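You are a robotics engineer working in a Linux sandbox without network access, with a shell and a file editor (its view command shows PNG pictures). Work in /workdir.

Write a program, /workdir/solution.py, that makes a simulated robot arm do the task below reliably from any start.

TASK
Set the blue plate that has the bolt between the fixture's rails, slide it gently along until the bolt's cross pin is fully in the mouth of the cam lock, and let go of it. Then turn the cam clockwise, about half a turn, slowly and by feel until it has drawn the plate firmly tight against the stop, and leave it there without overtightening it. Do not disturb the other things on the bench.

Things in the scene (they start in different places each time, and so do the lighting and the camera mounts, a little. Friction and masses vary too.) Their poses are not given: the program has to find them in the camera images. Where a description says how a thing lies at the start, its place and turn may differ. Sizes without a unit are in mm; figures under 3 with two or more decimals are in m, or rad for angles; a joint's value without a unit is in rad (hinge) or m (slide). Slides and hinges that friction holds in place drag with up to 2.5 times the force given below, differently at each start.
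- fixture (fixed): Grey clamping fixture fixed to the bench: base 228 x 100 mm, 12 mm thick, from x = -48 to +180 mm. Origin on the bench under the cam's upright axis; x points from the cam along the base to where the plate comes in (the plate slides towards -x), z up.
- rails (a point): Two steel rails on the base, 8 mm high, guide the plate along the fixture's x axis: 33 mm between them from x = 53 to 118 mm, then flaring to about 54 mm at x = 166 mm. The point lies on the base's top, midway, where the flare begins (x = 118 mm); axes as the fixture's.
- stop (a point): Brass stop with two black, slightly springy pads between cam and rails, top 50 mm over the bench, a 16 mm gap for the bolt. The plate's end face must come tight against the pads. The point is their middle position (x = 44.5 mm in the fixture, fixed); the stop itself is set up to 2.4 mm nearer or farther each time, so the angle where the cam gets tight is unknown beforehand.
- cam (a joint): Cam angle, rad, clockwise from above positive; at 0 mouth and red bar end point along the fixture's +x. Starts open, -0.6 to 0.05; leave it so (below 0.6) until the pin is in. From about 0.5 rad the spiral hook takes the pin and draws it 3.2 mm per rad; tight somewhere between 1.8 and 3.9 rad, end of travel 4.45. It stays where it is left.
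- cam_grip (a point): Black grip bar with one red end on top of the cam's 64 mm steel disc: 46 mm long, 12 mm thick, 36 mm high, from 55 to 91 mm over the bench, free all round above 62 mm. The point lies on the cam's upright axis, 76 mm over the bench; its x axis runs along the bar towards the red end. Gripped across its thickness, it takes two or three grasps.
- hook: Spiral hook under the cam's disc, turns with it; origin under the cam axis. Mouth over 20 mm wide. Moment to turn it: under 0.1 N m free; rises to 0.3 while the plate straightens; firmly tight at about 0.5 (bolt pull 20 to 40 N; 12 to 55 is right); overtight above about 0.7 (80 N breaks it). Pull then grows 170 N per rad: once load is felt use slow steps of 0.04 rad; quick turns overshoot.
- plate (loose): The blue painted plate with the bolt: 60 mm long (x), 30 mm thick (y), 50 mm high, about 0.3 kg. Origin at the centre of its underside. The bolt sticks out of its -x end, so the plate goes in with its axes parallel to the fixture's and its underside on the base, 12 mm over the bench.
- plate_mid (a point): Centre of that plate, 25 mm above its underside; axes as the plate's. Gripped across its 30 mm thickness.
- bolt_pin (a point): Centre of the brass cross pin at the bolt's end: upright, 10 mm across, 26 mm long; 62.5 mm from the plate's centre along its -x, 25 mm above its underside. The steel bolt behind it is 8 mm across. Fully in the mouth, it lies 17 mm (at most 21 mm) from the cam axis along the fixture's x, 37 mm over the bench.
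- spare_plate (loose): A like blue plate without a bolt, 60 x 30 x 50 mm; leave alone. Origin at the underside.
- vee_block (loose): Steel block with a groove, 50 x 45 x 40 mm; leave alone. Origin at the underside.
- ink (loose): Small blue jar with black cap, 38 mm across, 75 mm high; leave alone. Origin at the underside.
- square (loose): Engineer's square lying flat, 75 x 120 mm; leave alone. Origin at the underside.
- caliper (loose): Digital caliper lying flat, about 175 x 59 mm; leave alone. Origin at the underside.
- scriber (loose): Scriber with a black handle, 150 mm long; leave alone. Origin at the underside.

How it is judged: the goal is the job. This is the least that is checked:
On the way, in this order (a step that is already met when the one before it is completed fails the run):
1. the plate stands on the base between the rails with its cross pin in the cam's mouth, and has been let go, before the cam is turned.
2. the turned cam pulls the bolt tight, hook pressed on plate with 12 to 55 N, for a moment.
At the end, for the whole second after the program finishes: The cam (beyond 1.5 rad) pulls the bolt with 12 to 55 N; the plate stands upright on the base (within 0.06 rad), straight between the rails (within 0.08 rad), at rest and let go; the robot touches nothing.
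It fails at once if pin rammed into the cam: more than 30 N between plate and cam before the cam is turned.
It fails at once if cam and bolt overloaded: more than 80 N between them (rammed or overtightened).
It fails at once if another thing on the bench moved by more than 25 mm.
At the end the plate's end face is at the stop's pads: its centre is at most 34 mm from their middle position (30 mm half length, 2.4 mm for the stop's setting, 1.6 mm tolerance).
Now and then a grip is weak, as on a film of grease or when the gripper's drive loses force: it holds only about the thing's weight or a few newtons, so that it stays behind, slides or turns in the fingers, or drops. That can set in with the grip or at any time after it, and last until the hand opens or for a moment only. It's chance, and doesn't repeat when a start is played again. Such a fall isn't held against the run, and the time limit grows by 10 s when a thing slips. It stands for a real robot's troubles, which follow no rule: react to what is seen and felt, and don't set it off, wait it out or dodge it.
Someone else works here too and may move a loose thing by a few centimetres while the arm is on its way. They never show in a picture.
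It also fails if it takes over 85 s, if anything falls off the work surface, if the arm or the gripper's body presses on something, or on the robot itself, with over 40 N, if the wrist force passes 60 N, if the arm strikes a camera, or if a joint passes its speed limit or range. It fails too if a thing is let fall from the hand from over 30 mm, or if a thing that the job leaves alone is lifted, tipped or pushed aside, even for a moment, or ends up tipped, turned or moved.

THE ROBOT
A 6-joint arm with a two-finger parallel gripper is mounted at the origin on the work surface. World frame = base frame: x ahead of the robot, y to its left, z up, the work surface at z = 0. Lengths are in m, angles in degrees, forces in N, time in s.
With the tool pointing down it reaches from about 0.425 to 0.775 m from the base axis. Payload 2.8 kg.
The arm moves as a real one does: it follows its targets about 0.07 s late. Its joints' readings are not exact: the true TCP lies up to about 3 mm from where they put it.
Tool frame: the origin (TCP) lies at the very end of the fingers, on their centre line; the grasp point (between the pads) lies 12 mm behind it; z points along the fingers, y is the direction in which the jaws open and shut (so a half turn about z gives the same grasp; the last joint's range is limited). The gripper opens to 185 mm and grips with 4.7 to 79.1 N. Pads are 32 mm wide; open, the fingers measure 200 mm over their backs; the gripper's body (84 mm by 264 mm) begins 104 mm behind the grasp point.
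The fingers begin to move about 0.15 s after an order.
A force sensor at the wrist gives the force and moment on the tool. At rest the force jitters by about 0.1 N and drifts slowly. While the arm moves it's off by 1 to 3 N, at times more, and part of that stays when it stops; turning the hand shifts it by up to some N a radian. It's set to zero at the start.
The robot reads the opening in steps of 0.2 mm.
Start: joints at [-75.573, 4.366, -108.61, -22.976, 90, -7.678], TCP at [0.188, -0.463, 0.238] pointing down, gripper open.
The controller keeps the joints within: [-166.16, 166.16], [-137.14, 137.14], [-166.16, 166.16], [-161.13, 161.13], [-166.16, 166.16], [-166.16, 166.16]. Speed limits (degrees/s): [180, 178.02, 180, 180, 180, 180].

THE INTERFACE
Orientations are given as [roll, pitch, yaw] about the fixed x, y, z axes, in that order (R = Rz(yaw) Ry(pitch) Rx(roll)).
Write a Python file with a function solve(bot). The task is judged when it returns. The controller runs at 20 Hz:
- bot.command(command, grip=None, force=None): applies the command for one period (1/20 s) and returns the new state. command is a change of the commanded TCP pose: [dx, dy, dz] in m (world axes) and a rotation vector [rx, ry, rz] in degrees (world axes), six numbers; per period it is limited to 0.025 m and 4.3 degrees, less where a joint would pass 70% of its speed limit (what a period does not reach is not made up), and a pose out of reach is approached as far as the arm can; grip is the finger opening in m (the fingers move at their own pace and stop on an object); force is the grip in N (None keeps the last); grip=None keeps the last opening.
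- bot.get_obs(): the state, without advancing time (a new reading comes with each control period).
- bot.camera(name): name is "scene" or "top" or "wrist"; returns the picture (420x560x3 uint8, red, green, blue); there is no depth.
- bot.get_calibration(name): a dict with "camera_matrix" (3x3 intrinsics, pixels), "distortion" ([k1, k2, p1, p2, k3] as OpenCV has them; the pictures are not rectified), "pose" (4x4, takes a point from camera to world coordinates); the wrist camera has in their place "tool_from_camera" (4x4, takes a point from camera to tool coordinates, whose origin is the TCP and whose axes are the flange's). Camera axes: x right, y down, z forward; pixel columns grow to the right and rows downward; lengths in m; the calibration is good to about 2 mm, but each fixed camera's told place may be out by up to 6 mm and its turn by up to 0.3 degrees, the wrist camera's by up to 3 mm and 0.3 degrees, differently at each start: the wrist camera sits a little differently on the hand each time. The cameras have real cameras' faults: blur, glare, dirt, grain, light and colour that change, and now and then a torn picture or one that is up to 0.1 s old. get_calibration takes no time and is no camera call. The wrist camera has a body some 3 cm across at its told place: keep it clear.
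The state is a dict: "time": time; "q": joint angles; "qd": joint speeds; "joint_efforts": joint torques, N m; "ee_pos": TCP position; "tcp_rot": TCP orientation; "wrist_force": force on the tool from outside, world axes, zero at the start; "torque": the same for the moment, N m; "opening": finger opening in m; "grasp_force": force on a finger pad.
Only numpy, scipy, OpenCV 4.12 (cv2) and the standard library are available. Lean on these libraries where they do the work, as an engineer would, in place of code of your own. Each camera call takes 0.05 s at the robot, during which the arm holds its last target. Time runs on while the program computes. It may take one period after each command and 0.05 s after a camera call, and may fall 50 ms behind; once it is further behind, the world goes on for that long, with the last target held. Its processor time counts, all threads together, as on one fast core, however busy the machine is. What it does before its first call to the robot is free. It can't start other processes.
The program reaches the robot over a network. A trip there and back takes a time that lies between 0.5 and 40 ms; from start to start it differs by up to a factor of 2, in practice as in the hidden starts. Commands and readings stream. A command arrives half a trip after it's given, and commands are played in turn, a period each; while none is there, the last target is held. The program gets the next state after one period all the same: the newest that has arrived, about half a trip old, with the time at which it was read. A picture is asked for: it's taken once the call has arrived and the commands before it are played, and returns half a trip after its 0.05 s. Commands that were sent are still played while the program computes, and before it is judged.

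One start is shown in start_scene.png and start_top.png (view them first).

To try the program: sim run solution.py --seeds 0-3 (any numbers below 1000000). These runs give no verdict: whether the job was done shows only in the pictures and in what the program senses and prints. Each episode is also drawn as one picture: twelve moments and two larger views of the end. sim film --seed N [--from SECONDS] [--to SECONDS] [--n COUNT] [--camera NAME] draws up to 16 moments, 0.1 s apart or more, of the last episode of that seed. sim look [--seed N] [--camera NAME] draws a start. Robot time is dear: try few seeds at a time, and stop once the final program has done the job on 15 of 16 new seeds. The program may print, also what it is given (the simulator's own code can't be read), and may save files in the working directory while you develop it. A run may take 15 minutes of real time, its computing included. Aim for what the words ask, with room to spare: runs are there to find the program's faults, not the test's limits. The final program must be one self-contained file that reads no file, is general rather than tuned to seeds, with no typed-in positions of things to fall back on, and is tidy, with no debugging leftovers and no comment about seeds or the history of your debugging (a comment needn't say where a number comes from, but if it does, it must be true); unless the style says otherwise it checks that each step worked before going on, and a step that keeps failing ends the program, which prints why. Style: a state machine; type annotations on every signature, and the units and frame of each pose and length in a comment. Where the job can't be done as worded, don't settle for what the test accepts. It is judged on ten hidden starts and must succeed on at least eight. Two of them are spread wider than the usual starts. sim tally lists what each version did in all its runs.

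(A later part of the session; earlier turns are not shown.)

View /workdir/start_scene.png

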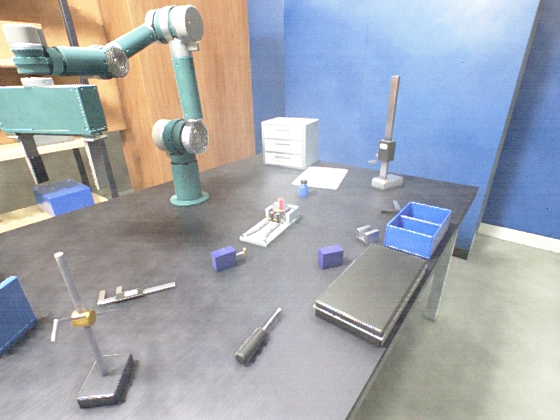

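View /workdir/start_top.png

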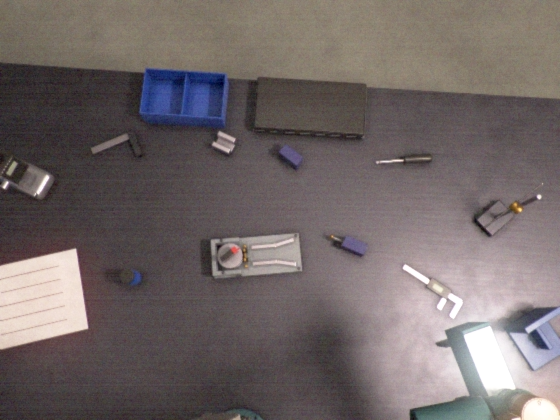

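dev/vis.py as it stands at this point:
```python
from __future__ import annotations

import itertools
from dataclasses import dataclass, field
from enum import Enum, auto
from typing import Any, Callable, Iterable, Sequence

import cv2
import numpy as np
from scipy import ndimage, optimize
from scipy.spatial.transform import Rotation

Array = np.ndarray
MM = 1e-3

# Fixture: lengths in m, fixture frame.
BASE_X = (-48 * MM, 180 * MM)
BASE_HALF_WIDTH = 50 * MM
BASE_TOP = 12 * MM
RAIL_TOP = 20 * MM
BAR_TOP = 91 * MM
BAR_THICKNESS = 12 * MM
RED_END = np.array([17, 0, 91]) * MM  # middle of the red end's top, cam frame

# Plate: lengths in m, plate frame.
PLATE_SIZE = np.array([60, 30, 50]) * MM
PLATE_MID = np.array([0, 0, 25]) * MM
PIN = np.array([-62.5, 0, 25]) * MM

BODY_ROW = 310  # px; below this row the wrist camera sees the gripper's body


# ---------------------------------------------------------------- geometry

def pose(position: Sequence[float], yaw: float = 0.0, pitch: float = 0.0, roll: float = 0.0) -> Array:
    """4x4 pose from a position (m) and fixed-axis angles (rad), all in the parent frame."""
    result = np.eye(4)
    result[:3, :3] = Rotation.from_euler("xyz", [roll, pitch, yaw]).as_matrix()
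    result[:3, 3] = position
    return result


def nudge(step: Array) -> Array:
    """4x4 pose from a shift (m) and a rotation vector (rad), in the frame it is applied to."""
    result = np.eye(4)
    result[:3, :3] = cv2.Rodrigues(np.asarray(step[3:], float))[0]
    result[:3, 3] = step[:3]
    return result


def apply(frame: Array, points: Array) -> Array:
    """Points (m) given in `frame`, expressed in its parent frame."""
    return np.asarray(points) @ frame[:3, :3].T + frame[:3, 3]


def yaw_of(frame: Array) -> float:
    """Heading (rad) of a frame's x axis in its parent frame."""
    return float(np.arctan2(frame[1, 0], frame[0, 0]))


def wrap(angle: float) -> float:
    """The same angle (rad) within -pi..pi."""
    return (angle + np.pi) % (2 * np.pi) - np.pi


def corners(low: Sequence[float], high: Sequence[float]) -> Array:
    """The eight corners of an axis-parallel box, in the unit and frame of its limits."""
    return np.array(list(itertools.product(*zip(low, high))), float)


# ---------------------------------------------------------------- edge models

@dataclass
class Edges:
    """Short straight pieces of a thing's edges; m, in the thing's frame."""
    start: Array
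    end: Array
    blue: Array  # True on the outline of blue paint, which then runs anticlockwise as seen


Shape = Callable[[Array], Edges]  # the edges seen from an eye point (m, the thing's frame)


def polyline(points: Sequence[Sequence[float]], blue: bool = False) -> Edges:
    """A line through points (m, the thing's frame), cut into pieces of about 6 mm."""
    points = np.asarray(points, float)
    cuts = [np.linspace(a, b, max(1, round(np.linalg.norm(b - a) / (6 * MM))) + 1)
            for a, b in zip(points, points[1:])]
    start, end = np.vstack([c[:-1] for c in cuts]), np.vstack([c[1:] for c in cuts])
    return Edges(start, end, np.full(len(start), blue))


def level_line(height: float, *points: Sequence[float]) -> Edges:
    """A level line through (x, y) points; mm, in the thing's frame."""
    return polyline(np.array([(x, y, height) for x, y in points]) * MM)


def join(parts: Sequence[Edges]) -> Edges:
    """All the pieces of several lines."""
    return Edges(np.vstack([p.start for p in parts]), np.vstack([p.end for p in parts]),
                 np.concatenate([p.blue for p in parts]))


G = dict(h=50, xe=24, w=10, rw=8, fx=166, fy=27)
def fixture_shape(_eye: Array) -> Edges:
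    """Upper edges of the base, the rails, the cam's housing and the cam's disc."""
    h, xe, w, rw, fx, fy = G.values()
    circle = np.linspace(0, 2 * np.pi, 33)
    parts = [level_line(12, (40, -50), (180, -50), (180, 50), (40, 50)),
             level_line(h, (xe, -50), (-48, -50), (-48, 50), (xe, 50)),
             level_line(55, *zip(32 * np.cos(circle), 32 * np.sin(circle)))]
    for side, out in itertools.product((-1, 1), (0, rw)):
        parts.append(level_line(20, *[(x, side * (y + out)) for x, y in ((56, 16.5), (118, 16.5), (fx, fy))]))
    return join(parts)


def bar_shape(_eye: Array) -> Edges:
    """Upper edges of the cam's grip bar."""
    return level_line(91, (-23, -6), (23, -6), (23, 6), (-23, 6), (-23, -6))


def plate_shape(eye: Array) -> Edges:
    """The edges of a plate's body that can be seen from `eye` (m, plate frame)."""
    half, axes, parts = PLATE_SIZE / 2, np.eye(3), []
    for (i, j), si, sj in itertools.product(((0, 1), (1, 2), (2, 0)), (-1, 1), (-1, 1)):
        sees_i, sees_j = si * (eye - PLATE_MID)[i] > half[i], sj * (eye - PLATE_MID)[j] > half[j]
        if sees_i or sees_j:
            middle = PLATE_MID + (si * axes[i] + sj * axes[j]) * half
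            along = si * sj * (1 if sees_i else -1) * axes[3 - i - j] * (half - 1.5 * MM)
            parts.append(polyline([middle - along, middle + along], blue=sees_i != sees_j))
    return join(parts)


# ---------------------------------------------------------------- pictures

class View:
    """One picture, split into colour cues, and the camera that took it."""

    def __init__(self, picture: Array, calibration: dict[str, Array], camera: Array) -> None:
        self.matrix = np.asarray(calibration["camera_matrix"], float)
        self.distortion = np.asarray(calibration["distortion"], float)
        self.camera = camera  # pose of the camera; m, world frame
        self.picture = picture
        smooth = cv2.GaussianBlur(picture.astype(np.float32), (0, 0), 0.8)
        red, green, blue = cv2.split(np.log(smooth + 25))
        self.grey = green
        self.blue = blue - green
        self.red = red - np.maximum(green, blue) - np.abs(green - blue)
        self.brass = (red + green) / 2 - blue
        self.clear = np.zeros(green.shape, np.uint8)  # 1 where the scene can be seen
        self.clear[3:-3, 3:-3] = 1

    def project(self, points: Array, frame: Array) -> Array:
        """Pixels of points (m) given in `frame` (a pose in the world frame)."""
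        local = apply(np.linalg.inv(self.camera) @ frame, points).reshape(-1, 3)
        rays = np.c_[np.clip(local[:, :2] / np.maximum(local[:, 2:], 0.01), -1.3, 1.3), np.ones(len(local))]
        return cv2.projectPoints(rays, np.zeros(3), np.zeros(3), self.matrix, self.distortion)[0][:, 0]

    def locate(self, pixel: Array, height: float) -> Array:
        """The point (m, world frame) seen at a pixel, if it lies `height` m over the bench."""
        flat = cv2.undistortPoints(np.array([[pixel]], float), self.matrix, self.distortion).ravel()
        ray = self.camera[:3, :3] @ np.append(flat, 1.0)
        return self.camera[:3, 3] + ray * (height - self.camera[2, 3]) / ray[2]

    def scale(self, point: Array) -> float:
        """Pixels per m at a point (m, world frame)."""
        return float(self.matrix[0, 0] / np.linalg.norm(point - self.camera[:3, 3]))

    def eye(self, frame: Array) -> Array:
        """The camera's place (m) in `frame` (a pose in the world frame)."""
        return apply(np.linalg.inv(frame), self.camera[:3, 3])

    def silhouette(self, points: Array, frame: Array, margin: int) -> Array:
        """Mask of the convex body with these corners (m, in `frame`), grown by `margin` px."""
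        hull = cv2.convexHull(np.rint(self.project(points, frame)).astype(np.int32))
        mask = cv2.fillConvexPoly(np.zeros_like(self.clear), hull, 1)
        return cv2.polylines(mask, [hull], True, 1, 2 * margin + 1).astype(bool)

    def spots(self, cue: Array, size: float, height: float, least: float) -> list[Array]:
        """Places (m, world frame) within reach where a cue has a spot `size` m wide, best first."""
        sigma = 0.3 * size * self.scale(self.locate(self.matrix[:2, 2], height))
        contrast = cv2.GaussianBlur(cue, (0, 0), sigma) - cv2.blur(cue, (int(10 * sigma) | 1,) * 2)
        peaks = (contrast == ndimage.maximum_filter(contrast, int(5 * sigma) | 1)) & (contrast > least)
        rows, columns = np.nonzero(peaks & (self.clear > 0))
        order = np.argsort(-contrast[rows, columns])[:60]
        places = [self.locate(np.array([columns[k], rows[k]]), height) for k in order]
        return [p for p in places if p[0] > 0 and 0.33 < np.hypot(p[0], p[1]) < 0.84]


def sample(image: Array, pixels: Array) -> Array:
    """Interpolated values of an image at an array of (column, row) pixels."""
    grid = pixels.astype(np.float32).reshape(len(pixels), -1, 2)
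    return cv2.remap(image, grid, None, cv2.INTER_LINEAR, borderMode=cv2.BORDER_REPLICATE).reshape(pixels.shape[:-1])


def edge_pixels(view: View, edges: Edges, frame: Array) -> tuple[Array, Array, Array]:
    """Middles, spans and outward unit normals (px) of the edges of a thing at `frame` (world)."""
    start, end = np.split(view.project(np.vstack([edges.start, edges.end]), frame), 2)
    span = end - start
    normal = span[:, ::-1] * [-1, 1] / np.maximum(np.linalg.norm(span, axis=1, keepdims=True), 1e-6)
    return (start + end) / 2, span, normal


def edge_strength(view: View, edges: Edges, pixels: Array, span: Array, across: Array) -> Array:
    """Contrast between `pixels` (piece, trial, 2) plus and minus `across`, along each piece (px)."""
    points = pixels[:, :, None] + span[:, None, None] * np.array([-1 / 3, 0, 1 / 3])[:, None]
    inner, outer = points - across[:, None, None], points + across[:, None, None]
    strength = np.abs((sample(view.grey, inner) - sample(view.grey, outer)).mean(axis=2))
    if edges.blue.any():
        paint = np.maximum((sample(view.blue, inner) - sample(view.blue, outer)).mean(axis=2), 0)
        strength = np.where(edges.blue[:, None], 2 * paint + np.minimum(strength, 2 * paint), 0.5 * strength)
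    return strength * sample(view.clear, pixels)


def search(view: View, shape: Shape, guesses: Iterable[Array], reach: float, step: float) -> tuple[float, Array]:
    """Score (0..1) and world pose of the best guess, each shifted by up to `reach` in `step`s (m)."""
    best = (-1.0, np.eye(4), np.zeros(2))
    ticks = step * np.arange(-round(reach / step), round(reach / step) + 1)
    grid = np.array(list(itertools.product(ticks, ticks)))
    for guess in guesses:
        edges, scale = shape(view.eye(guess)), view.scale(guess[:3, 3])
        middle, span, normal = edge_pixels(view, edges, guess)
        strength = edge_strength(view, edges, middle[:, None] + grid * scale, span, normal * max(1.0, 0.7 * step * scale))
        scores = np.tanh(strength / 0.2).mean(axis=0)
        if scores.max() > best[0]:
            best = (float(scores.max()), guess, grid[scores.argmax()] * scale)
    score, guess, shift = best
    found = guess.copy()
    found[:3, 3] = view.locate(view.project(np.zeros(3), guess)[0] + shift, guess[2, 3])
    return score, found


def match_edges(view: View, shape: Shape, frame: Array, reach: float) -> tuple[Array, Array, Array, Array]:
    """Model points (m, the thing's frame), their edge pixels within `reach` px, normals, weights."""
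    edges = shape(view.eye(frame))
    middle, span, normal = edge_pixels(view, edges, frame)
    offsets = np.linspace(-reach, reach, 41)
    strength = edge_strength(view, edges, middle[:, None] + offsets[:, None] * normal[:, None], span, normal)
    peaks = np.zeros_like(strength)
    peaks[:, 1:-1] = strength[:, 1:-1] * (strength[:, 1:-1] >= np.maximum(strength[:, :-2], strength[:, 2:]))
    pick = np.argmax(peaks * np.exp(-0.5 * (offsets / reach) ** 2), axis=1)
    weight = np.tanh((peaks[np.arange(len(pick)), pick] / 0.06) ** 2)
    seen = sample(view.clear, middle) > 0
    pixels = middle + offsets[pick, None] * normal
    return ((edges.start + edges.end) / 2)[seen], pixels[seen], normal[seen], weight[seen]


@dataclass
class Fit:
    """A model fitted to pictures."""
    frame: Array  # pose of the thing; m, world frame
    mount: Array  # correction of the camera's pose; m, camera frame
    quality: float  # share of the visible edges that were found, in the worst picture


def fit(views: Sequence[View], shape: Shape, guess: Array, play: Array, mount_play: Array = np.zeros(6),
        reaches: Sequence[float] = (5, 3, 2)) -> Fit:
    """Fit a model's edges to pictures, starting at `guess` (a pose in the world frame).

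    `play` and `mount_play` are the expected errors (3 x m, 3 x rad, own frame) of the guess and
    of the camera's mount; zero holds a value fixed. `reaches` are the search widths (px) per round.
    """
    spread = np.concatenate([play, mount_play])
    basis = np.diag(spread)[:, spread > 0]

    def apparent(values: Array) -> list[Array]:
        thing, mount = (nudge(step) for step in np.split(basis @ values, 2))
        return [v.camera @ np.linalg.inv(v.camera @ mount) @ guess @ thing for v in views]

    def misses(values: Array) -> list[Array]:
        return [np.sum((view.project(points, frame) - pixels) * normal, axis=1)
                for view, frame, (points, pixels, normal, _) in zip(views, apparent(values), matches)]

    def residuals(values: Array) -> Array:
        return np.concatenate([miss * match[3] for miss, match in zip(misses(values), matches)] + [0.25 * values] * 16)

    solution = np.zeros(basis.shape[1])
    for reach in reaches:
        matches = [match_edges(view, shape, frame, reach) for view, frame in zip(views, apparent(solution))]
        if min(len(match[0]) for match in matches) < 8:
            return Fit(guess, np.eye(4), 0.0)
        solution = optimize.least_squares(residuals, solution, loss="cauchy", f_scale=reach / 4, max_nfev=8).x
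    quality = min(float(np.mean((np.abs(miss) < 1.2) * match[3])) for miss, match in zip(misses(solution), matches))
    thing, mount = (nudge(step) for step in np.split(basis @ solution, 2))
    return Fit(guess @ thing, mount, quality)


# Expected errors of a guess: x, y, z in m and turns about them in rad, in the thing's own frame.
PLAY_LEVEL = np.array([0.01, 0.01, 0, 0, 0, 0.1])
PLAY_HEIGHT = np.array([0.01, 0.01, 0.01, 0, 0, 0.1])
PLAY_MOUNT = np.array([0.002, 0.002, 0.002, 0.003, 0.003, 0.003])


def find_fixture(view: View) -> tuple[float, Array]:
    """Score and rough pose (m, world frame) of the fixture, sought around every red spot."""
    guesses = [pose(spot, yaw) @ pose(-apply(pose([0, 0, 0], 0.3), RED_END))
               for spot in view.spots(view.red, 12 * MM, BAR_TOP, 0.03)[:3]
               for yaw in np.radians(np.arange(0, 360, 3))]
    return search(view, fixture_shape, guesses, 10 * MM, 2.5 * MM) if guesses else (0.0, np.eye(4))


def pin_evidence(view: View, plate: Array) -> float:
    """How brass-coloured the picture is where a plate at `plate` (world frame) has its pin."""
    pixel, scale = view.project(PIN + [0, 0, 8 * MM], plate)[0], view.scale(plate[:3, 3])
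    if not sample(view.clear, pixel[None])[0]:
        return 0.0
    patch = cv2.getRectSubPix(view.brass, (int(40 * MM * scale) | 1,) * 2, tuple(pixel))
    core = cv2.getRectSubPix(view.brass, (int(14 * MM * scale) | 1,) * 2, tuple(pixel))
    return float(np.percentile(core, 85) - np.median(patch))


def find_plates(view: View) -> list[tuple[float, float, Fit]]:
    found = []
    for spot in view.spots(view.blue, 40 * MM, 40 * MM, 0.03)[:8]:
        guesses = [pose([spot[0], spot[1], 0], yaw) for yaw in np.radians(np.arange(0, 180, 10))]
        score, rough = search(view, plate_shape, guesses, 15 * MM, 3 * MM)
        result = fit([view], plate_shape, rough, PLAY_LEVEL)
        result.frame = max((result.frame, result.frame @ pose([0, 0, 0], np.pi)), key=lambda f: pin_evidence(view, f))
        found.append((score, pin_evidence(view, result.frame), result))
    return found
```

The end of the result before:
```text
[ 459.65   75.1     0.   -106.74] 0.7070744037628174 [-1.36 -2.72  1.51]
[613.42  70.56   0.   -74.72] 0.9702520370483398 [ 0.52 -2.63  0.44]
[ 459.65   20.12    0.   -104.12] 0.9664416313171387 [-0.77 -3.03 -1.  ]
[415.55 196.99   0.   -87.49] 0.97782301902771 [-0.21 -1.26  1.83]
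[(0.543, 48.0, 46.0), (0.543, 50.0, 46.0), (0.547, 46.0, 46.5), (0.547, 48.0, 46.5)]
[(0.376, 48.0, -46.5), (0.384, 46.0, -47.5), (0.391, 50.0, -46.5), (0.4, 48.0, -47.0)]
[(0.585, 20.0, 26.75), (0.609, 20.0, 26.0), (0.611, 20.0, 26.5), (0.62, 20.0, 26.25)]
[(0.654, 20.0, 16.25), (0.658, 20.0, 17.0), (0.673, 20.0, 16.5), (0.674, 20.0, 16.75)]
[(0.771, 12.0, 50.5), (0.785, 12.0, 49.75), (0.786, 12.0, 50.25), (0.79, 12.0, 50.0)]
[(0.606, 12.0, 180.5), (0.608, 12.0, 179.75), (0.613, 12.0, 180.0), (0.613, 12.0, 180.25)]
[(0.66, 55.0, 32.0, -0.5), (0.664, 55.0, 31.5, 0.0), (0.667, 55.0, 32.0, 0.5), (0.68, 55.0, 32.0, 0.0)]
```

```bash
cd /workdir/dev; python3 - <<'E'
s=open('vis.py').read()
a=s.index("G = dict("); b=s.index("def bar_shape")
s=s[:a]+'''def fixture_edges() -> Edges:
    """Upper edges of the base, the cam's housing, the cam's disc and the rails."""
    circle = np.linspace(0, 2 * np.pi, 33)
    parts = [level_line(12, (40, -50), (180, -50), (180, 50), (40, 50)),
             level_line(48, (22, -46.5), (-47, -46.5), (-47, 46.5), (22, 46.5)),
             level_line(55, *zip(32 * np.cos(circle), 32 * np.sin(circle)))]
    for side, out in itertools.product((-1, 1), (0, 10)):
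        parts.append(level_line(20, *[(x, side * (y + out)) for x, y in ((56, 16.5), (118, 16.5), (164, 26.6))]))
    return join(parts)


FIXTURE_EDGES = fixture_edges()
BAR_EDGES = join([level_line(91, (11, 6), (-23, 6), (-23, -6), (11, -6)),
                  level_line(91, (11, -6.3), (23, -6.3), (23, 6.3), (11, 6.3), (11, -6.3))])


def fixture_shape(_eye: Array) -> Edges:
    """The fixture's edges, which are the same from anywhere above."""
    return FIXTURE_EDGES


def bar_shape(_eye: Array) -> Edges:
    """The edges of the grip bar's top and its red end, the same from anywhere above."""
    return BAR_EDGES


'''+s[s.index("def plate_shape"):]
s=s[:s.index("# Expected errors of a guess")]
s='''"""Put the bolted plate into the cam-lock fixture and tighten the cam by feel.

A state machine (`Job`) does the work. The fixed cameras give rough places, edge models fitted
to wrist pictures give exact ones, and the wrist force sensor guards every contact.

Units are m, rad, N and s unless a comment says otherwise. Poses are 4x4 matrices. Frames:
  world    the robot's base; z up, the bench at z = 0
  fixture  on the bench under the cam's axis; x towards the plate's entry, z up
  cam      the fixture frame, turned with the cam; x towards the bar's red end
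  plate    middle of the plate's underside; the bolt along -x, z up
  hand     at the TCP; x as the tool's, y along the jaws' travel, z back up the fingers
"""
'''+s
s+='''# Expected errors of a guess: x, y, z in m and turns about them in rad, in the thing's own frame.
PLAY_LEVEL = np.array([0.01, 0.01, 0, 0, 0, 0.1])
PLAY_FREE = np.array([0.01, 0.01, 0.01, 0.15, 0.15, 0.15])
PLAY_IN_JAWS = np.array([0.01, 0.001, 0.005, 0, 0.1, 0.01])
PLAY_BAR = np.array([0.001, 0.001, 0, 0, 0, 0.1])
PLAY_MOUNT = np.array([0.002, 0.002, 0.002, 0.003, 0.003, 0.003])


def find_fixture(views: Sequence[View]) -> tuple[float, Array]:
    """Score and rough pose (m, world frame) of the fixture, sought around the red spots."""
    best = (0.0, np.eye(4))
    red_to_origin = pose(-apply(pose([0, 0, 0], 0.3), RED_END))  # with the cam open
    for view in views:
        for spot in view.spots(view.red, 12 * MM, BAR_TOP, 0.03)[:3]:
            guesses = (pose(spot, yaw) @ red_to_origin for yaw in np.radians(np.arange(0, 360, 4)))
            rough = search(view, fixture_shape, guesses, 9 * MM, 3 * MM)[1]
            frame = fit([view], fixture_shape, rough, PLAY_LEVEL, reaches=(3, 2)).frame
            score = float(np.mean([search(v, fixture_shape, [frame], 20 * MM, 2 * MM)[0] for v in views]))
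            if score > best[0]:
                best = (score, frame)
            if score > 0.6:
                return best
    return best


def pin_evidence(view: View, plate: Array) -> float:
    """How brass-coloured the picture is where a plate at `plate` (world frame) has its pin."""
    pixel, scale = view.project(PIN + [0, 0, 8 * MM], plate)[0], view.scale(plate[:3, 3])
    if not sample(view.clear, pixel[None])[0]:
        return 0.0
    patch = cv2.getRectSubPix(view.brass, (int(40 * MM * scale) | 1,) * 2, tuple(pixel))
    core = cv2.getRectSubPix(view.brass, (int(14 * MM * scale) | 1,) * 2, tuple(pixel))
    return float(np.percentile(core, 85) - np.median(patch))


@dataclass
class Sighting:
    """Something blue that may be the plate."""
    frame: Array  # its pose as an upright plate; m, world frame
    quality: float  # how well a plate's edges fit it
    pin: float  # how clearly it has a brass pin

    @property
    def merit(self) -> float:
        """Highest for the plate with the bolt."""
        return self.quality ** 2 * (0.02 + float(np.clip(self.pin, 0, 0.25)))


def find_plates(view: View, floor: Callable[[Array], float]) -> list[Sighting]:
    """The blue things in a picture, likeliest first; `floor` gives the height under a place (m, world)."""
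    found = []
    for spot in view.spots(view.blue, 40 * MM, 40 * MM, 0.02)[:10]:
        guesses = (pose([spot[0], spot[1], floor(spot)], yaw) for yaw in np.radians(np.arange(0, 180, 10)))
        result = fit([view], plate_shape, search(view, plate_shape, guesses, 18 * MM, 3 * MM)[1], PLAY_LEVEL)
        ends = [Sighting(frame, result.quality, pin_evidence(view, frame))
                for frame in (result.frame, result.frame @ HALF_TURN)]
        found.append(max(ends, key=lambda end: end.pin))
    return sorted(found, key=lambda sighting: -sighting.merit)


# ---------------------------------------------------------------- the arm

PERIOD = 0.05  # s
TOOL_IN_HAND = pose([0, 0, 0], roll=np.pi)
WRIST_RANGE = np.radians(160)  # rad, the part of the last joint's range that is used
TURN_SPEED = 1.4  # rad/s
FAST = 0.35  # m/s


class Arm:
    """Moves the hand and reads its sensors."""

    def __init__(self, bot: Any) -> None:
        self.bot = bot
        self.state = bot.get_obs()
        self.readings: list[Array] = [np.zeros(6)]  # force (N) and moment (N m), world axes
        # Commanded hand pose: x, y, z (m, world frame), yaw (rad, not wrapped) and pitch (rad).
        self.target = np.array([*self.state["ee_pos"], yaw_of(self.hand), 0.0])
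        self.wrist_camera = bot.get_calibration("wrist")
        self.camera_in_hand = TOOL_IN_HAND @ self.wrist_camera["tool_from_camera"]  # m, hand frame

    @property
    def hand(self) -> Array:
        """The hand's measured pose; m, world frame."""
        roll, pitch, yaw = np.radians(self.state["tcp_rot"])
        return pose(self.state["ee_pos"], yaw, pitch, roll) @ TOOL_IN_HAND

    @property
    def opening(self) -> float:
        """The gap between the pads, m."""
        return float(self.state["opening"])

    @property
    def wrist_angle(self) -> float:
        """The last joint's angle, rad; it grows as the hand turns clockwise."""
        return float(np.radians(self.state["q"][5]))

    def load(self, periods: int = 1) -> Array:
        """Force (N) and moment (N m) on the hand in world axes, averaged over the last periods."""
        return np.mean(self.readings[-periods:], axis=0)

    def step(self, change: Sequence[float], grip: float | None = None, force: float | None = None) -> None:
        """Change the target (units and frame as `target`) during one control period."""
        before = Rotation.from_euler("ZY", self.target[3:])
        self.target = self.target + change
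        turn = (Rotation.from_euler("ZY", self.target[3:]) * before.inv()).as_rotvec(degrees=True)
        self.state = self.bot.command(np.concatenate([change[:3], turn]), grip=grip, force=force)
        self.readings.append(np.concatenate([self.state["wrist_force"], self.state["torque"]]))

    def wait(self, duration: float) -> None:
        """Hold still for `duration` s."""
        for _ in range(round(duration / PERIOD)):
            self.step(np.zeros(5))

    def tare(self) -> Array:
        """Let the arm come to rest and return the load that it then reads."""
        self.wait(0.4)
        return self.load(5)

    def order_jaws(self, opening: float, force: float | None = None) -> None:
        """Send the jaws towards an opening (m) with a grip force (N), without waiting."""
        self.step(np.zeros(5), opening, force)

    def jaws(self, opening: float, force: float | None = None) -> None:
        """Send the jaws towards an opening (m) with a grip force (N) and wait until they stop."""
        self.order_jaws(opening, force)
        self.wait(0.2)
        history: list[float] = []
        while len(history) < 4 or (np.ptp(history[-4:]) > 0.3 * MM and len(history) < 60):
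            self.wait(PERIOD)
            history.append(self.opening)

    def wrist_angle_at(self, goal: Array) -> float:
        """About where the last joint (rad) is with the hand at `goal` (m, world frame)."""
        swing = np.arctan2(goal[1, 3], goal[0, 3]) - np.arctan2(self.hand[1, 3], self.hand[0, 3])
        return wrap(self.wrist_angle + swing - yaw_of(goal) + yaw_of(self.hand))

    def glide(self, change: Array, speed: float, stop: Callable[[], bool] | None = None) -> bool:
        """Change the target smoothly at up to `speed` m/s; False if `stop` ended the move early."""
        distance, turn = np.linalg.norm(change[:3]), np.linalg.norm(change[3:])
        cruise = int(max(distance / speed, turn / TURN_SPEED) / PERIOD) + 1
        ramp = int(np.clip(5 + 25 * max(distance, 0.2 * turn) / (cruise * PERIOD), 5, 12))
        profile = np.convolve(np.ones(cruise), np.hanning(ramp)[1:-1])
        for share in profile / profile.sum():
            self.step(share * change)
            if stop is not None and stop():
                return False
        return True

    def move(self, goal: Array, speed: float = FAST, stop: Callable[[], bool] | None = None) -> bool:
        """Move the hand straight to `goal` (m, world frame), keeping the jaws' travel level."""
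        wrist = np.clip(self.wrist_angle_at(goal), -WRIST_RANGE, WRIST_RANGE)
        swing = np.arctan2(goal[1, 3], goal[0, 3]) - np.arctan2(self.target[1], self.target[0])
        turn = swing + self.wrist_angle_at(pose(self.target[:3], self.target[3])) - wrist
        tilt = -np.arcsin(goal[2, 0]) - self.target[4]
        return self.glide(np.array([*(goal[:3, 3] - self.target[:3]), turn, tilt]), speed, stop)

    def rise(self, height: float, speed: float = 0.2) -> None:
        """Go straight up until the TCP is at least `height` m over the bench."""
        if height > self.target[2] + 0.5 * MM:
            self.glide(np.array([0, 0, height - self.target[2], 0, 0]), speed)

    def picture(self, name: str) -> Array:
        """The median of three pictures, which removes torn ones and some grain."""
        a, b, c = (self.bot.camera(name) for _ in range(3))
        return np.maximum(np.minimum(a, b), np.minimum(np.maximum(a, b), c))

    def fixed_view(self, name: str) -> View:
        """What a fixed camera sees."""
        calibration = self.bot.get_calibration(name)
        return View(self.picture(name), calibration, np.asarray(calibration["pose"]))

    def look(self) -> View:
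        """What the wrist camera sees once the free arm is at rest, with the gripper masked."""
        self.wait(0.3)
        if np.linalg.norm(self.state["ee_pos"] - self.target[:3]) > 4 * MM:  # stopped short at its reach
            self.target[:3] = self.state["ee_pos"]
        view = View(self.picture("wrist"), self.wrist_camera, self.hand @ self.camera_in_hand)
        view.clear[BODY_ROW:] = 0
        finger = corners([-16 * MM, self.opening / 2, 0], [16 * MM, self.opening / 2 + 8 * MM, 0.14])  # m, hand
        for side in (-1, 1):
            view.clear[view.silhouette(finger * [1, side, 1], self.hand, 3)] = 0
        return view

    def look_down(self, point: Array, yaw: float, height: float) -> View:
        """Look from straight above a point (m, world frame), the TCP `height` m over the bench."""
        goal = pose([point[0], point[1], height], yaw) @ pose([*-self.camera_in_hand[:2, 3], 0])
        radius = np.hypot(*goal[:2, 3])
        goal[:2, 3] *= np.clip(radius, 0.40, 0.77) / radius
        self.move(goal)
        return self.look()


# ---------------------------------------------------------------- the job

LOOK_HEIGHT = 0.125  # m, TCP over the bench; clear of everything in the work area
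SEARCH_HEIGHT = 0.26  # m, TCP over the bench
CARRY_HEIGHT = 48 * MM  # plate's underside over the bench; clear of all but the blue things
CARRY_HEIGHT_TALL = 85 * MM  # the same, clear of the spare plate and the jar too
PLATE_GRASP = np.array([-3, 0, 15]) * MM  # TCP, plate frame; keeps the fingers over the rails
PLATE_OPENING = 52 * MM
PLATE_GRIP = 45.0  # N
ENTRY_X = 215 * MM  # plate's centre in front of the base, fixture frame
SET_DOWN_X = 152 * MM  # plate's centre in the rails' flare, fixture frame
PIN_HOME_X = 17 * MM  # pin fully in the mouth, fixture frame
PIN_LIMIT_X = 19.5 * MM  # farthest place accepted as fully in, fixture frame

CAM_GRASP_HEIGHT = 67 * MM  # TCP over the bench
CAM_OPENING = 34 * MM
CAM_GRIP = 70.0  # N
CAM_FREE_UNTIL = 1.2  # rad; the cam cannot be tight before this
CAM_END = 4.35  # rad; just short of the end of travel
TIGHT_MOMENT = 0.5  # N m

TIME_LIMIT = 85.0  # s
MAX_SETBACKS = 4  # per state


class State(Enum):
    """The steps of the job; each is carried out by the `Job` method of the same name."""
    SURVEY = auto()
    MEASURE_FIXTURE = auto()
    FIND_PLATE = auto()
    GRASP_PLATE = auto()
    CARRY_PLATE = auto()
    SLIDE_PLATE = auto()
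    CHECK_PIN = auto()
    GRASP_CAM = auto()
    TURN_CAM = auto()
    CHECK_CLAMPED = auto()
    DONE = auto()


class Setback(Exception):
    """A step did not work; the job goes on at `resume`, or ends if that is None."""

    def __init__(self, reason: str, resume: State | None) -> None:
        super().__init__(reason)
        self.resume = resume


def give_way(force: Array, dead_band: float, gain: float) -> Array:
    """The shift (m per period, the force's axes) that relieves a force beyond `dead_band` N."""
    return np.clip(gain * (force - np.clip(force, -dead_band, dead_band)), -0.4 * MM, 0.4 * MM)


class Job:
    """The state machine, and what it knows about the scene."""

    def __init__(self, bot: Any) -> None:
        self.arm = Arm(bot)
        self.home = self.arm.hand  # out of the fixed cameras' way; m, world frame
        self.fixture = np.eye(4)  # m, world frame
        self.plate = np.eye(4)  # m, world frame
        self.grasp = np.eye(4)  # the hand that holds the plate; m, plate frame
        self.leads: list[Array] = []  # poses at which the plate may be; m, world frame
        self.blue_things: list[Array] = []  # places of the other blue things; m, world frame
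        self.cam_angle = 0.0  # rad, clockwise from the fixture's x axis

    def run(self) -> None:
        """Go through the states until the job is done or a step keeps failing."""
        state, setbacks = State.SURVEY, dict.fromkeys(State, 0)
        while state is not State.DONE:
            try:
                state = getattr(self, state.name.lower())()
            except Setback as setback:
                setbacks[state] += 1
                self.report(f"{state.name}: {setback}")
                if setback.resume is None or setbacks[state] >= MAX_SETBACKS:
                    self.report("giving up, the job is not done")
                    return
                state = setback.resume
        self.report("done")

    def report(self, message: str) -> None:
        """Print a message with the time."""
        print(f"{self.arm.state['time']:5.1f} s  {message}")

    # ---- what is where

    def in_fixture(self, frame: Array) -> Array:
        """A pose (m, world frame) expressed in the fixture frame."""
        return np.linalg.inv(self.fixture) @ frame

    def floor(self, point: Array) -> float:
        """Height (m) of the bench or the fixture's base under a point (m, world frame)."""
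        x, y, _ = apply(np.linalg.inv(self.fixture), point)
        return BASE_TOP if BASE_X[0] < x < BASE_X[1] and abs(y) < BASE_HALF_WIDTH else 0.0

    def between_rails(self, plate: Array) -> bool:
        """Whether a plate (pose in the world frame) stands on the base, ready to be slid."""
        local = self.in_fixture(plate)
        return bool(local[0, 3] < 170 * MM and abs(local[1, 3]) < 5 * MM and abs(local[2, 3] - BASE_TOP) < 4 * MM
                    and abs(yaw_of(local)) < 0.12 and tilt_of(local) < 0.06)

    def pin_x(self, plate: Array) -> float:
        """The x (m, fixture frame) of the pin of a plate (pose in the world frame)."""
        return float(apply(self.in_fixture(plate), PIN)[0])

    def facing(self, *frames: Array) -> Array:
        """No turn or a half turn: the one that lets the wrist line up with all these world poses."""
        def strain(turn: Array) -> float:
            return max(abs(self.arm.wrist_angle_at(frame @ turn)) for frame in frames)
        return np.eye(4) if strain(np.eye(4)) < max(WRIST_RANGE - 0.1, strain(HALF_TURN)) else HALF_TURN

    def measure_cam(self, views: Sequence[View], low: float, high: float) -> float | None:
        """The cam's angle (rad), sought between two angles; None if the bar cannot be made out."""
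        guesses = [self.fixture @ pose([0, 0, 0], -angle) for angle in np.arange(low, high, 0.04)]
        rough = max(guesses, key=lambda guess: sum(search(v, bar_shape, [guess], 0, MM)[0] for v in views))
        result = fit(views, bar_shape, rough, PLAY_BAR, reaches=(3, 2))
        middle = (low + high) / 2
        return middle + wrap(-yaw_of(self.in_fixture(result.frame)) - middle) if result.quality > 0.4 else None

    def measure_plate(self, views: Sequence[View], guess: Array) -> Fit:
        """Fit the plate near an upright guess (world frame); tilted only if that fits clearly better."""
        level = fit(views, plate_shape, guess, PLAY_LEVEL)
        if level.quality > 0.85:
            return level
        free = fit(views, plate_shape, level.frame, PLAY_FREE, reaches=(8, 6, 4, 3, 2))
        moved = tilt_of(free.frame) > 0.08 or abs(free.frame[2, 3] - guess[2, 3]) > 5 * MM
        return free if moved and free.quality > level.quality + 0.15 else level

    def plate_in_hand(self) -> bool:
        """Whether the wrist camera still sees the plate in the jaws as it was grasped."""
        view = self.arm.look()
        expected = self.arm.hand @ np.linalg.inv(self.grasp)
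        result = fit([view], plate_shape, expected, PLAY_IN_JAWS)
        slip = np.linalg.inv(expected) @ result.frame
        shift = apply(slip, PLATE_MID) - PLATE_MID
        print('DBG inhand', result.quality, shift * 1e3, tilt_of(slip), yaw_of(slip), self.arm.state['grasp_force'])
        return bool(result.quality > 0.45 and np.linalg.norm(shift) < 5 * MM and tilt_of(slip) < 0.06
                    and abs(self.arm.opening - PLATE_SIZE[1]) < 3 * MM)

    # ---- handling the plate

    def touch_down(self, floor: float) -> bool:
        """Lower the held plate until it rests on a floor about `floor` m over the bench."""
        arm = self.arm
        zero = arm.tare()
        while arm.target[2] > floor + PLATE_GRASP[2] - 6 * MM:
            arm.step([0, 0, -0.4 * MM, 0, 0])
            if (arm.load() - zero)[2] > 2.0:
                return True
        return False

    def let_go(self) -> None:
        """Open the jaws and draw the hand up off the plate."""
        self.leads = [self.arm.hand @ np.linalg.inv(self.grasp)]
        self.arm.jaws(PLATE_OPENING)
        self.arm.rise(LOOK_HEIGHT)

    # ---- the states

    def survey(self) -> State:
        """Find the fixture and the blue things roughly, with the fixed cameras."""
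        if np.linalg.norm(self.arm.target[:3] - self.home[:3, 3]) > 0.01:
            self.arm.rise(self.home[2, 3])
            self.arm.move(self.home)
        views = [self.arm.fixed_view("top"), self.arm.fixed_view("scene")]
        score, self.fixture = find_fixture(views)
        if score < 0.3:
            raise Setback("the fixture is not to be seen", State.SURVEY)
        sightings = find_plates(views[0], self.floor)
        if not sightings or sightings[0].merit < 0.07:
            sightings = sorted(sightings + find_plates(views[1], self.floor), key=lambda sighting: -sighting.merit)
        self.leads = [sighting.frame for sighting in sightings[:3]]
        self.blue_things = [sighting.frame[:3, 3] for sighting in sightings[1:]]
        print('DBG survey', score, [round(s.merit, 3) for s in sightings])
        return State.MEASURE_FIXTURE

    def measure_fixture(self) -> State:
        """Look at the fixture from opposite sides, which fixes its pose and the camera's mount."""
        arm = self.arm
        arm.order_jaws(0.185)
        yaw = yaw_of(self.fixture @ self.facing(self.fixture))
        views = []
        for heading in (yaw + np.pi, yaw + np.pi / 2, yaw):
            above = (55 + 25 * np.cos(heading - yaw_of(self.fixture))) * MM  # x, fixture frame
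            views.append(arm.look_down(apply(self.fixture, [above, 0, 0]), heading, LOOK_HEIGHT + 0.01))
        guesses = [self.fixture @ pose([0, 0, 0], turn) for turn in np.radians(np.arange(-6, 7, 2))]
        rough = max((search(view, fixture_shape, guesses, 24 * MM, 3 * MM) for view in views), key=lambda r: r[0])[1]
        result = fit(views, fixture_shape, rough, PLAY_LEVEL, PLAY_MOUNT, (8, 6, 4, 3, 2, 2))
        print('DBG fixture', result.quality, result.frame[:2, 3], yaw_of(result.frame), result.mount[:3, 3] * 1e3)
        if result.quality < 0.45:
            raise Setback("the fixture's edges do not match", State.SURVEY)
        self.fixture = result.frame
        arm.camera_in_hand = arm.camera_in_hand @ result.mount
        for view in views:
            view.camera = view.camera @ result.mount
        angle = self.measure_cam(views, -0.9, 0.5)
        if angle is None:
            raise Setback("the cam is not seen to be open", State.MEASURE_FIXTURE)
        self.cam_angle = angle
        self.report(f"fixture measured, cam open at {angle:.2f} rad")
        return State.FIND_PLATE

    def find_plate(self) -> State:
        """Follow the leads with the wrist camera until it sees a plate with a pin."""
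        arm = self.arm
        entry = self.fixture @ pose([ENTRY_X, 0, 0])
        stations = [(lead, LOOK_HEIGHT) for lead in self.leads]
        stations.insert(1, (entry, SEARCH_HEIGHT))
        for lead, height in stations:
            view = arm.look_down(lead[:3, 3], yaw_of(lead @ self.facing(lead, entry)), height)
            sightings = find_plates(view, self.floor)
            print('DBG sight', [(round(s.quality, 2), round(s.pin, 2)) for s in sightings])
            if sightings and sightings[0].quality > 0.4 and sightings[0].pin > 0.06:
                self.plate, self.overhead = sightings[0].frame, view
                self.leads = [self.plate]
                return State.GRASP_PLATE
        raise Setback("no plate with a bolt is to be seen", State.SURVEY)

    def grasp_plate(self) -> State:
        """Measure the plate from a second side, go down around it and grip it."""
        arm = self.arm
        self.grasp = pose(PLATE_GRASP) @ self.facing(self.plate, self.fixture @ pose([SET_DOWN_X, 0, 0]))
        arm.order_jaws(0.09)
        arm.move(pose([0, 0, 0.075]) @ self.plate @ self.grasp)
        result = self.measure_plate([self.overhead, arm.look()], self.plate)
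        print('DBG plate', result.quality, result.frame[:3, 3], yaw_of(result.frame), tilt_of(result.frame))
        if result.quality < 0.4:
            raise Setback("the plate is not where it was seen", State.FIND_PLATE)
        self.plate = result.frame
        arm.order_jaws(PLATE_OPENING)
        arm.move(self.plate @ self.grasp @ pose([0, 0, 0.065]))
        zero = arm.tare()
        if not arm.move(self.plate @ self.grasp, 0.07, lambda: np.linalg.norm((arm.load() - zero)[:3]) > 7):
            arm.rise(LOOK_HEIGHT)
            raise Setback("the fingers met something on the way down", State.FIND_PLATE)
        arm.jaws(0.0, PLATE_GRIP)
        if not self.plate_in_hand():
            self.let_go()
            raise Setback("the plate is not properly in the jaws", State.FIND_PLATE)
        self.report("plate gripped")
        return State.SLIDE_PLATE if self.between_rails(self.plate) else State.CARRY_PLATE

    def carry_plate(self) -> State:
        """Lift the plate, bring it in along the fixture's axis and set it down between the rails."""
        arm = self.arm
        height = 58 * MM
        arm.rise(height + PLATE_GRASP[2], 0.1)
        self.plate_in_hand()
        for x in (ENTRY_X, SET_DOWN_X):
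            arm.move(self.fixture @ pose([x, 0, height]) @ self.grasp, 0.15)
        arm.move(self.fixture @ pose([SET_DOWN_X, 0, RAIL_TOP + 5 * MM]) @ self.grasp, 0.08)
        if not self.plate_in_hand():
            raise Setback("slipped", None)
        arm.move(self.fixture @ pose([SET_DOWN_X, 0, BASE_TOP + 4 * MM]) @ self.grasp, 0.03)
        if not self.touch_down(BASE_TOP):
            self.let_go()
            raise Setback("the base was not felt under the plate", State.FIND_PLATE)
        self.report("plate set down between the rails")
        return State.SLIDE_PLATE

    def slide_plate(self) -> State:
        """Slide the plate along the rails until its pin is felt at the back of the mouth; let go."""
        arm, axes = self.arm, self.fixture[:3, :3]
        arm.glide(np.array([0, 0, 1.5 * MM, 0, 0]), 0.02)
        zero = arm.tare()
        while True:
            to_go = self.pin_x(arm.hand @ np.linalg.inv(self.grasp)) - PIN_HOME_X
            force = (arm.load() - zero)[:3] @ axes  # N, fixture frame
            if force[0] > 4.0 or to_go < -3 * MM:
                break
            shift = give_way(force, 2.5, 0.02 * MM)
            shift[0] = -np.clip(2.5 * (to_go - 2 * MM), 0.005, 0.04) * PERIOD
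            arm.step([*(axes @ shift), 0, 0])
        print('DBG slide', to_go, force)
        arm.glide(np.array([*(axes[:, 0] * 0.7 * MM), 0, 0]), 0.02)
        self.let_go()
        return State.CHECK_PIN

    def check_pin(self) -> State:
        """See that the free plate stands between the rails with its pin fully in the mouth."""
        guess = self.fixture @ pose([self.in_fixture(self.leads[0])[0, 3], 0, BASE_TOP])
        result = self.measure_plate([self.arm.look()], guess)
        pin_x = self.pin_x(result.frame)
        print('DBG seated', result.quality, self.in_fixture(result.frame)[:3, 3], yaw_of(self.in_fixture(result.frame)))
        if result.quality < 0.4 or not self.between_rails(result.frame) or pin_x > PIN_LIMIT_X:
            raise Setback("the pin is not seen fully in the mouth", State.FIND_PLATE)
        self.plate = result.frame
        self.report(f"plate let go with its pin {pin_x / MM:.1f} mm from the cam's axis")
        return State.GRASP_CAM

    def grasp_cam(self) -> State:
        """Grip the cam's bar with as much clockwise travel left in the wrist as possible."""
        arm = self.arm
        bar = self.fixture @ pose([0, 0, CAM_GRASP_HEIGHT], -self.cam_angle)
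        goal = min((g for g in (bar, bar @ HALF_TURN) if arm.wrist_angle_at(g) > -WRIST_RANGE), key=arm.wrist_angle_at)
        arm.order_jaws(CAM_OPENING)
        arm.move(pose([0, 0, BAR_TOP + 12 * MM - CAM_GRASP_HEIGHT]) @ goal)
        zero = arm.tare()
        if not arm.move(goal, 0.05, lambda: np.linalg.norm((arm.load() - zero)[:3]) > 7):
            arm.rise(LOOK_HEIGHT)
            raise Setback("the fingers met something on the way down", State.GRASP_CAM)
        self.zero = arm.tare()
        arm.jaws(0.0, 10.0)
        for grip in np.linspace(10, CAM_GRIP, 12):
            arm.step([*give_way((arm.load() - self.zero)[:3], 1.0, 0.02 * MM), 0, 0], 0.0, grip)
        arm.wait(0.2)
        if abs(arm.opening - BAR_THICKNESS) > 2.5 * MM:
            arm.jaws(CAM_OPENING)
            arm.rise(LOOK_HEIGHT)
            raise Setback("the bar is not properly in the jaws", State.GRASP_CAM)
        self.report("cam gripped")
        return State.TURN_CAM

    def turn_cam(self) -> State:
        """Turn the cam clockwise, ever more slowly as the load grows, until it is firmly tight."""
        arm = self.arm
        while self.cam_angle < CAM_END and arm.wrist_angle < WRIST_RANGE:
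            load = arm.load(2) - self.zero
            if load[5] > TIGHT_MOMENT:
                break
            speed = 0.06 if load[5] > 0.2 else 0.6 if self.cam_angle < CAM_FREE_UNTIL else 0.3
            arm.step([*give_way(load[:3], 4.0, 0.02 * MM), -speed * PERIOD, 0])
            self.cam_angle += speed * PERIOD
        self.report(f"cam at {self.cam_angle:.2f} rad, {load[5]:.2f} N m")
        arm.wait(1.0)
        arm.jaws(CAM_OPENING)
        arm.wait(.3)
        arm.rise(LOOK_HEIGHT)
        return State.CHECK_CLAMPED

    def check_clamped(self) -> State:
        """See that the cam stayed turned and that the plate stands straight against the stop."""
        self.arm.jaws(0.12)
        view = self.arm.look_down(apply(self.fixture, [50 * MM, 0, 0]), self.arm.target[3], LOOK_HEIGHT)
        result = self.measure_plate([view], self.fixture @ pose([74.5 * MM, 0, BASE_TOP]))
        print('DBG end', result.quality, self.in_fixture(result.frame)[:3, 3], yaw_of(self.in_fixture(result.frame)), self.measure_cam([view], self.cam_angle - 0.6, self.cam_angle + 0.3))
        return State.DONE


def solve(bot: Any) -> None:
    """Do the job with the robot `bot`."""
    cv2.setNumThreads(1)
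    Job(bot).run()
'''
s=s.replace('''def wrap(''','''def tilt_of(frame: Array) -> float:
    """Angle (rad) between a frame's z axis and that of its parent frame."""
    return float(np.arccos(np.clip(frame[2, 2], -1, 1)))


def wrap(''')
s=s.replace('''

# ---------------------------------------------------------------- edge models''','''

HALF_TURN = pose([0, 0, 0], np.pi)


# ---------------------------------------------------------------- edge models''')
s=s.replace("quality = min(float(np.mean((np.abs(miss) < 1.2) * match[3])) for miss, match in zip(misses(solution), matches))","quality = float(np.mean([np.mean((np.abs(miss) < 1.2) * match[3]) for miss, match in zip(misses(solution), matches)]))").replace(", in the worst picture","")
open('../solution.py','w').write(s)
E
cat > harness.py <<'E'

_solve=solve
def solve(bot):
    import pickle,traceback
    np.set_printoptions(precision=4,suppress=True,linewidth=160)
    L={'obs':[],'views':[],'states':[]}
    class B:
        def __getattr__(s,n): return getattr(bot,n)
        def command(s,c,grip=None,force=None):
            if 'HOOK' in globals(): grip,force=HOOK(L,grip,force)
            o=bot.command(c,grip=grip,force=force); L['obs'].append((np.array(c),grip,force,o)); return o
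    vi=View.__init__
    def init(s,p,c,cam):
        vi(s,p,c,cam); L['views'].append((bot.get_obs()['time'],L['states'][-1][1],p,c,s))
    View.__init__=init
    def wrapf(n,f):
        def g(s):
            L['states'].append((bot.get_obs()['time'],n)); L['job']=s; return f(s)
        return g
    for st in State:
        if st.name!='DONE': setattr(Job,st.name.lower(),wrapf(st.name,getattr(Job,st.name.lower())))
    try: _solve(B())
    except Exception: traceback.print_exc(); print(traceback.format_exc())
    finally:
        L['views']=[(t,n,p,c,v.camera,v.clear) for t,n,p,c,v in L['views']]; j=L.pop('job'); L['fixture']=j.fixture; L['plate']=j.plate; L['cih']=j.arm.camera_in_hand
        tag='%d'%(bot.get_calibration('top')['pose'][0,3]*1e7); print('TAG',tag)
        pickle.dump(L,open('dev/log_%s.pkl'%tag,'wb'))
E
cat > go.sh <<'E'
#!/bin/bash
cd /workdir; cat solution.py dev/harness.py $2 > dev/run.py
sim run dev/run.py --seeds $1 | tee dev/last.txt | tee -a dev/all.txt | grep -v -e TAG -e printed:
awk '/^seed [0-9]+:/{s=$2;sub(":","",s)} /TAG/{system("mv dev/log_"$2".pkl dev/L"s".pkl")}' dev/last.txt
E
chmod +x go.sh; ./go.sh 0-1
```

```text
seed 0: ran (20.17 s, 1.1 s of it while the program computed)
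  peaks (forces smoothed over 0.04 s; joint_speed as a share of its limit): {'wrist_N': 4.82, 'joint_speed': 0.46}
    DBG survey 0.7287426590919495 [0.184, 0.015, 0.008, 0.008, 0.005, 0.004, 0.003, 0.003, 0.003, 0.002]
    DBG fixture 0.7741546034812927 [0.4597 0.0752] -1.8641517343001104 [-1.2266 -2.2911  1.8758]
      8.0 s  fixture measured, cam open at -0.24 rad
    DBG sight [(0.92, 0.27)]
    DBG plate 0.8769833445549011 [ 0.5326 -0.1883  0.    ] -1.9949860331839466 0.0
    DBG inhand 0.9610815644264221 [-0.8182  0.1417 -2.0376] 0.0037237204588263574 -0.0002947544877141306 44.7982782125473
     14.2 s  plate gripped
    DBG inhand 0.9534530639648438 [-1.9894 -0.8645 -8.0889] 0.0011776238103648753 -0.0042742839387741515 44.79853391647339
    DBG inhand 0.9302036762237549 [-2.1598 -0.8024 -7.1135] 0.011398732053662427 -0.004063087762479228 44.79828715324402
     18.6 s  CARRY_PLATE: slipped
     18.6 s  giving up, the job is not done
seed 1: ran (20.1 s, 1.23 s of it while the program computed)
  peaks (forces smoothed over 0.04 s; joint_speed as a share of its limit): {'wrist_N': 4.1, 'joint_speed': 0.47}
    DBG survey 0.7820005714893341 [0.146, 0.02, 0.018, 0.017, 0.012, 0.009, 0.006, 0.005, 0.003, 0.002]
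    DBG fixture 0.9932796359062195 [0.6136 0.0703] -1.305600583735242 [ 1.6504 -2.2613  0.367 ]
      8.1 s  fixture measured, cam open at -0.25 rad
    DBG sight [(1.0, 0.39), (1.0, 0.01), (0.3, 0.07), (0.34, 0.04)]
    DBG plate 0.8662420511245728 [ 0.6329 -0.2314  0.    ] -1.282126151554204 0.0
    DBG inhand 0.9054174423217773 [-0.8081 -0.2218 -4.8058] 0.0008862975302237629 -0.0018936804358241255 44.979268312454224
     14.6 s  plate gripped
    DBG inhand 0.9695196747779846 [-0.8692 -0.1878 -4.0612] 0.009633547852517398 -0.0016706606124675366 44.980541467666626
    DBG inhand 0.8003180027008057 [-1.173  -0.399  -5.9747] 0.00593879056700322 -0.0033934549603293345 44.98087406158447
     18.6 s  CARRY_PLATE: slipped
     18.6 s  giving up, the job is not done
seed 0 drawn, picture: /workdir/pics/film_8_0.png
seed 1 drawn, picture: /workdir/pics/film_8_1.png
2 run
```

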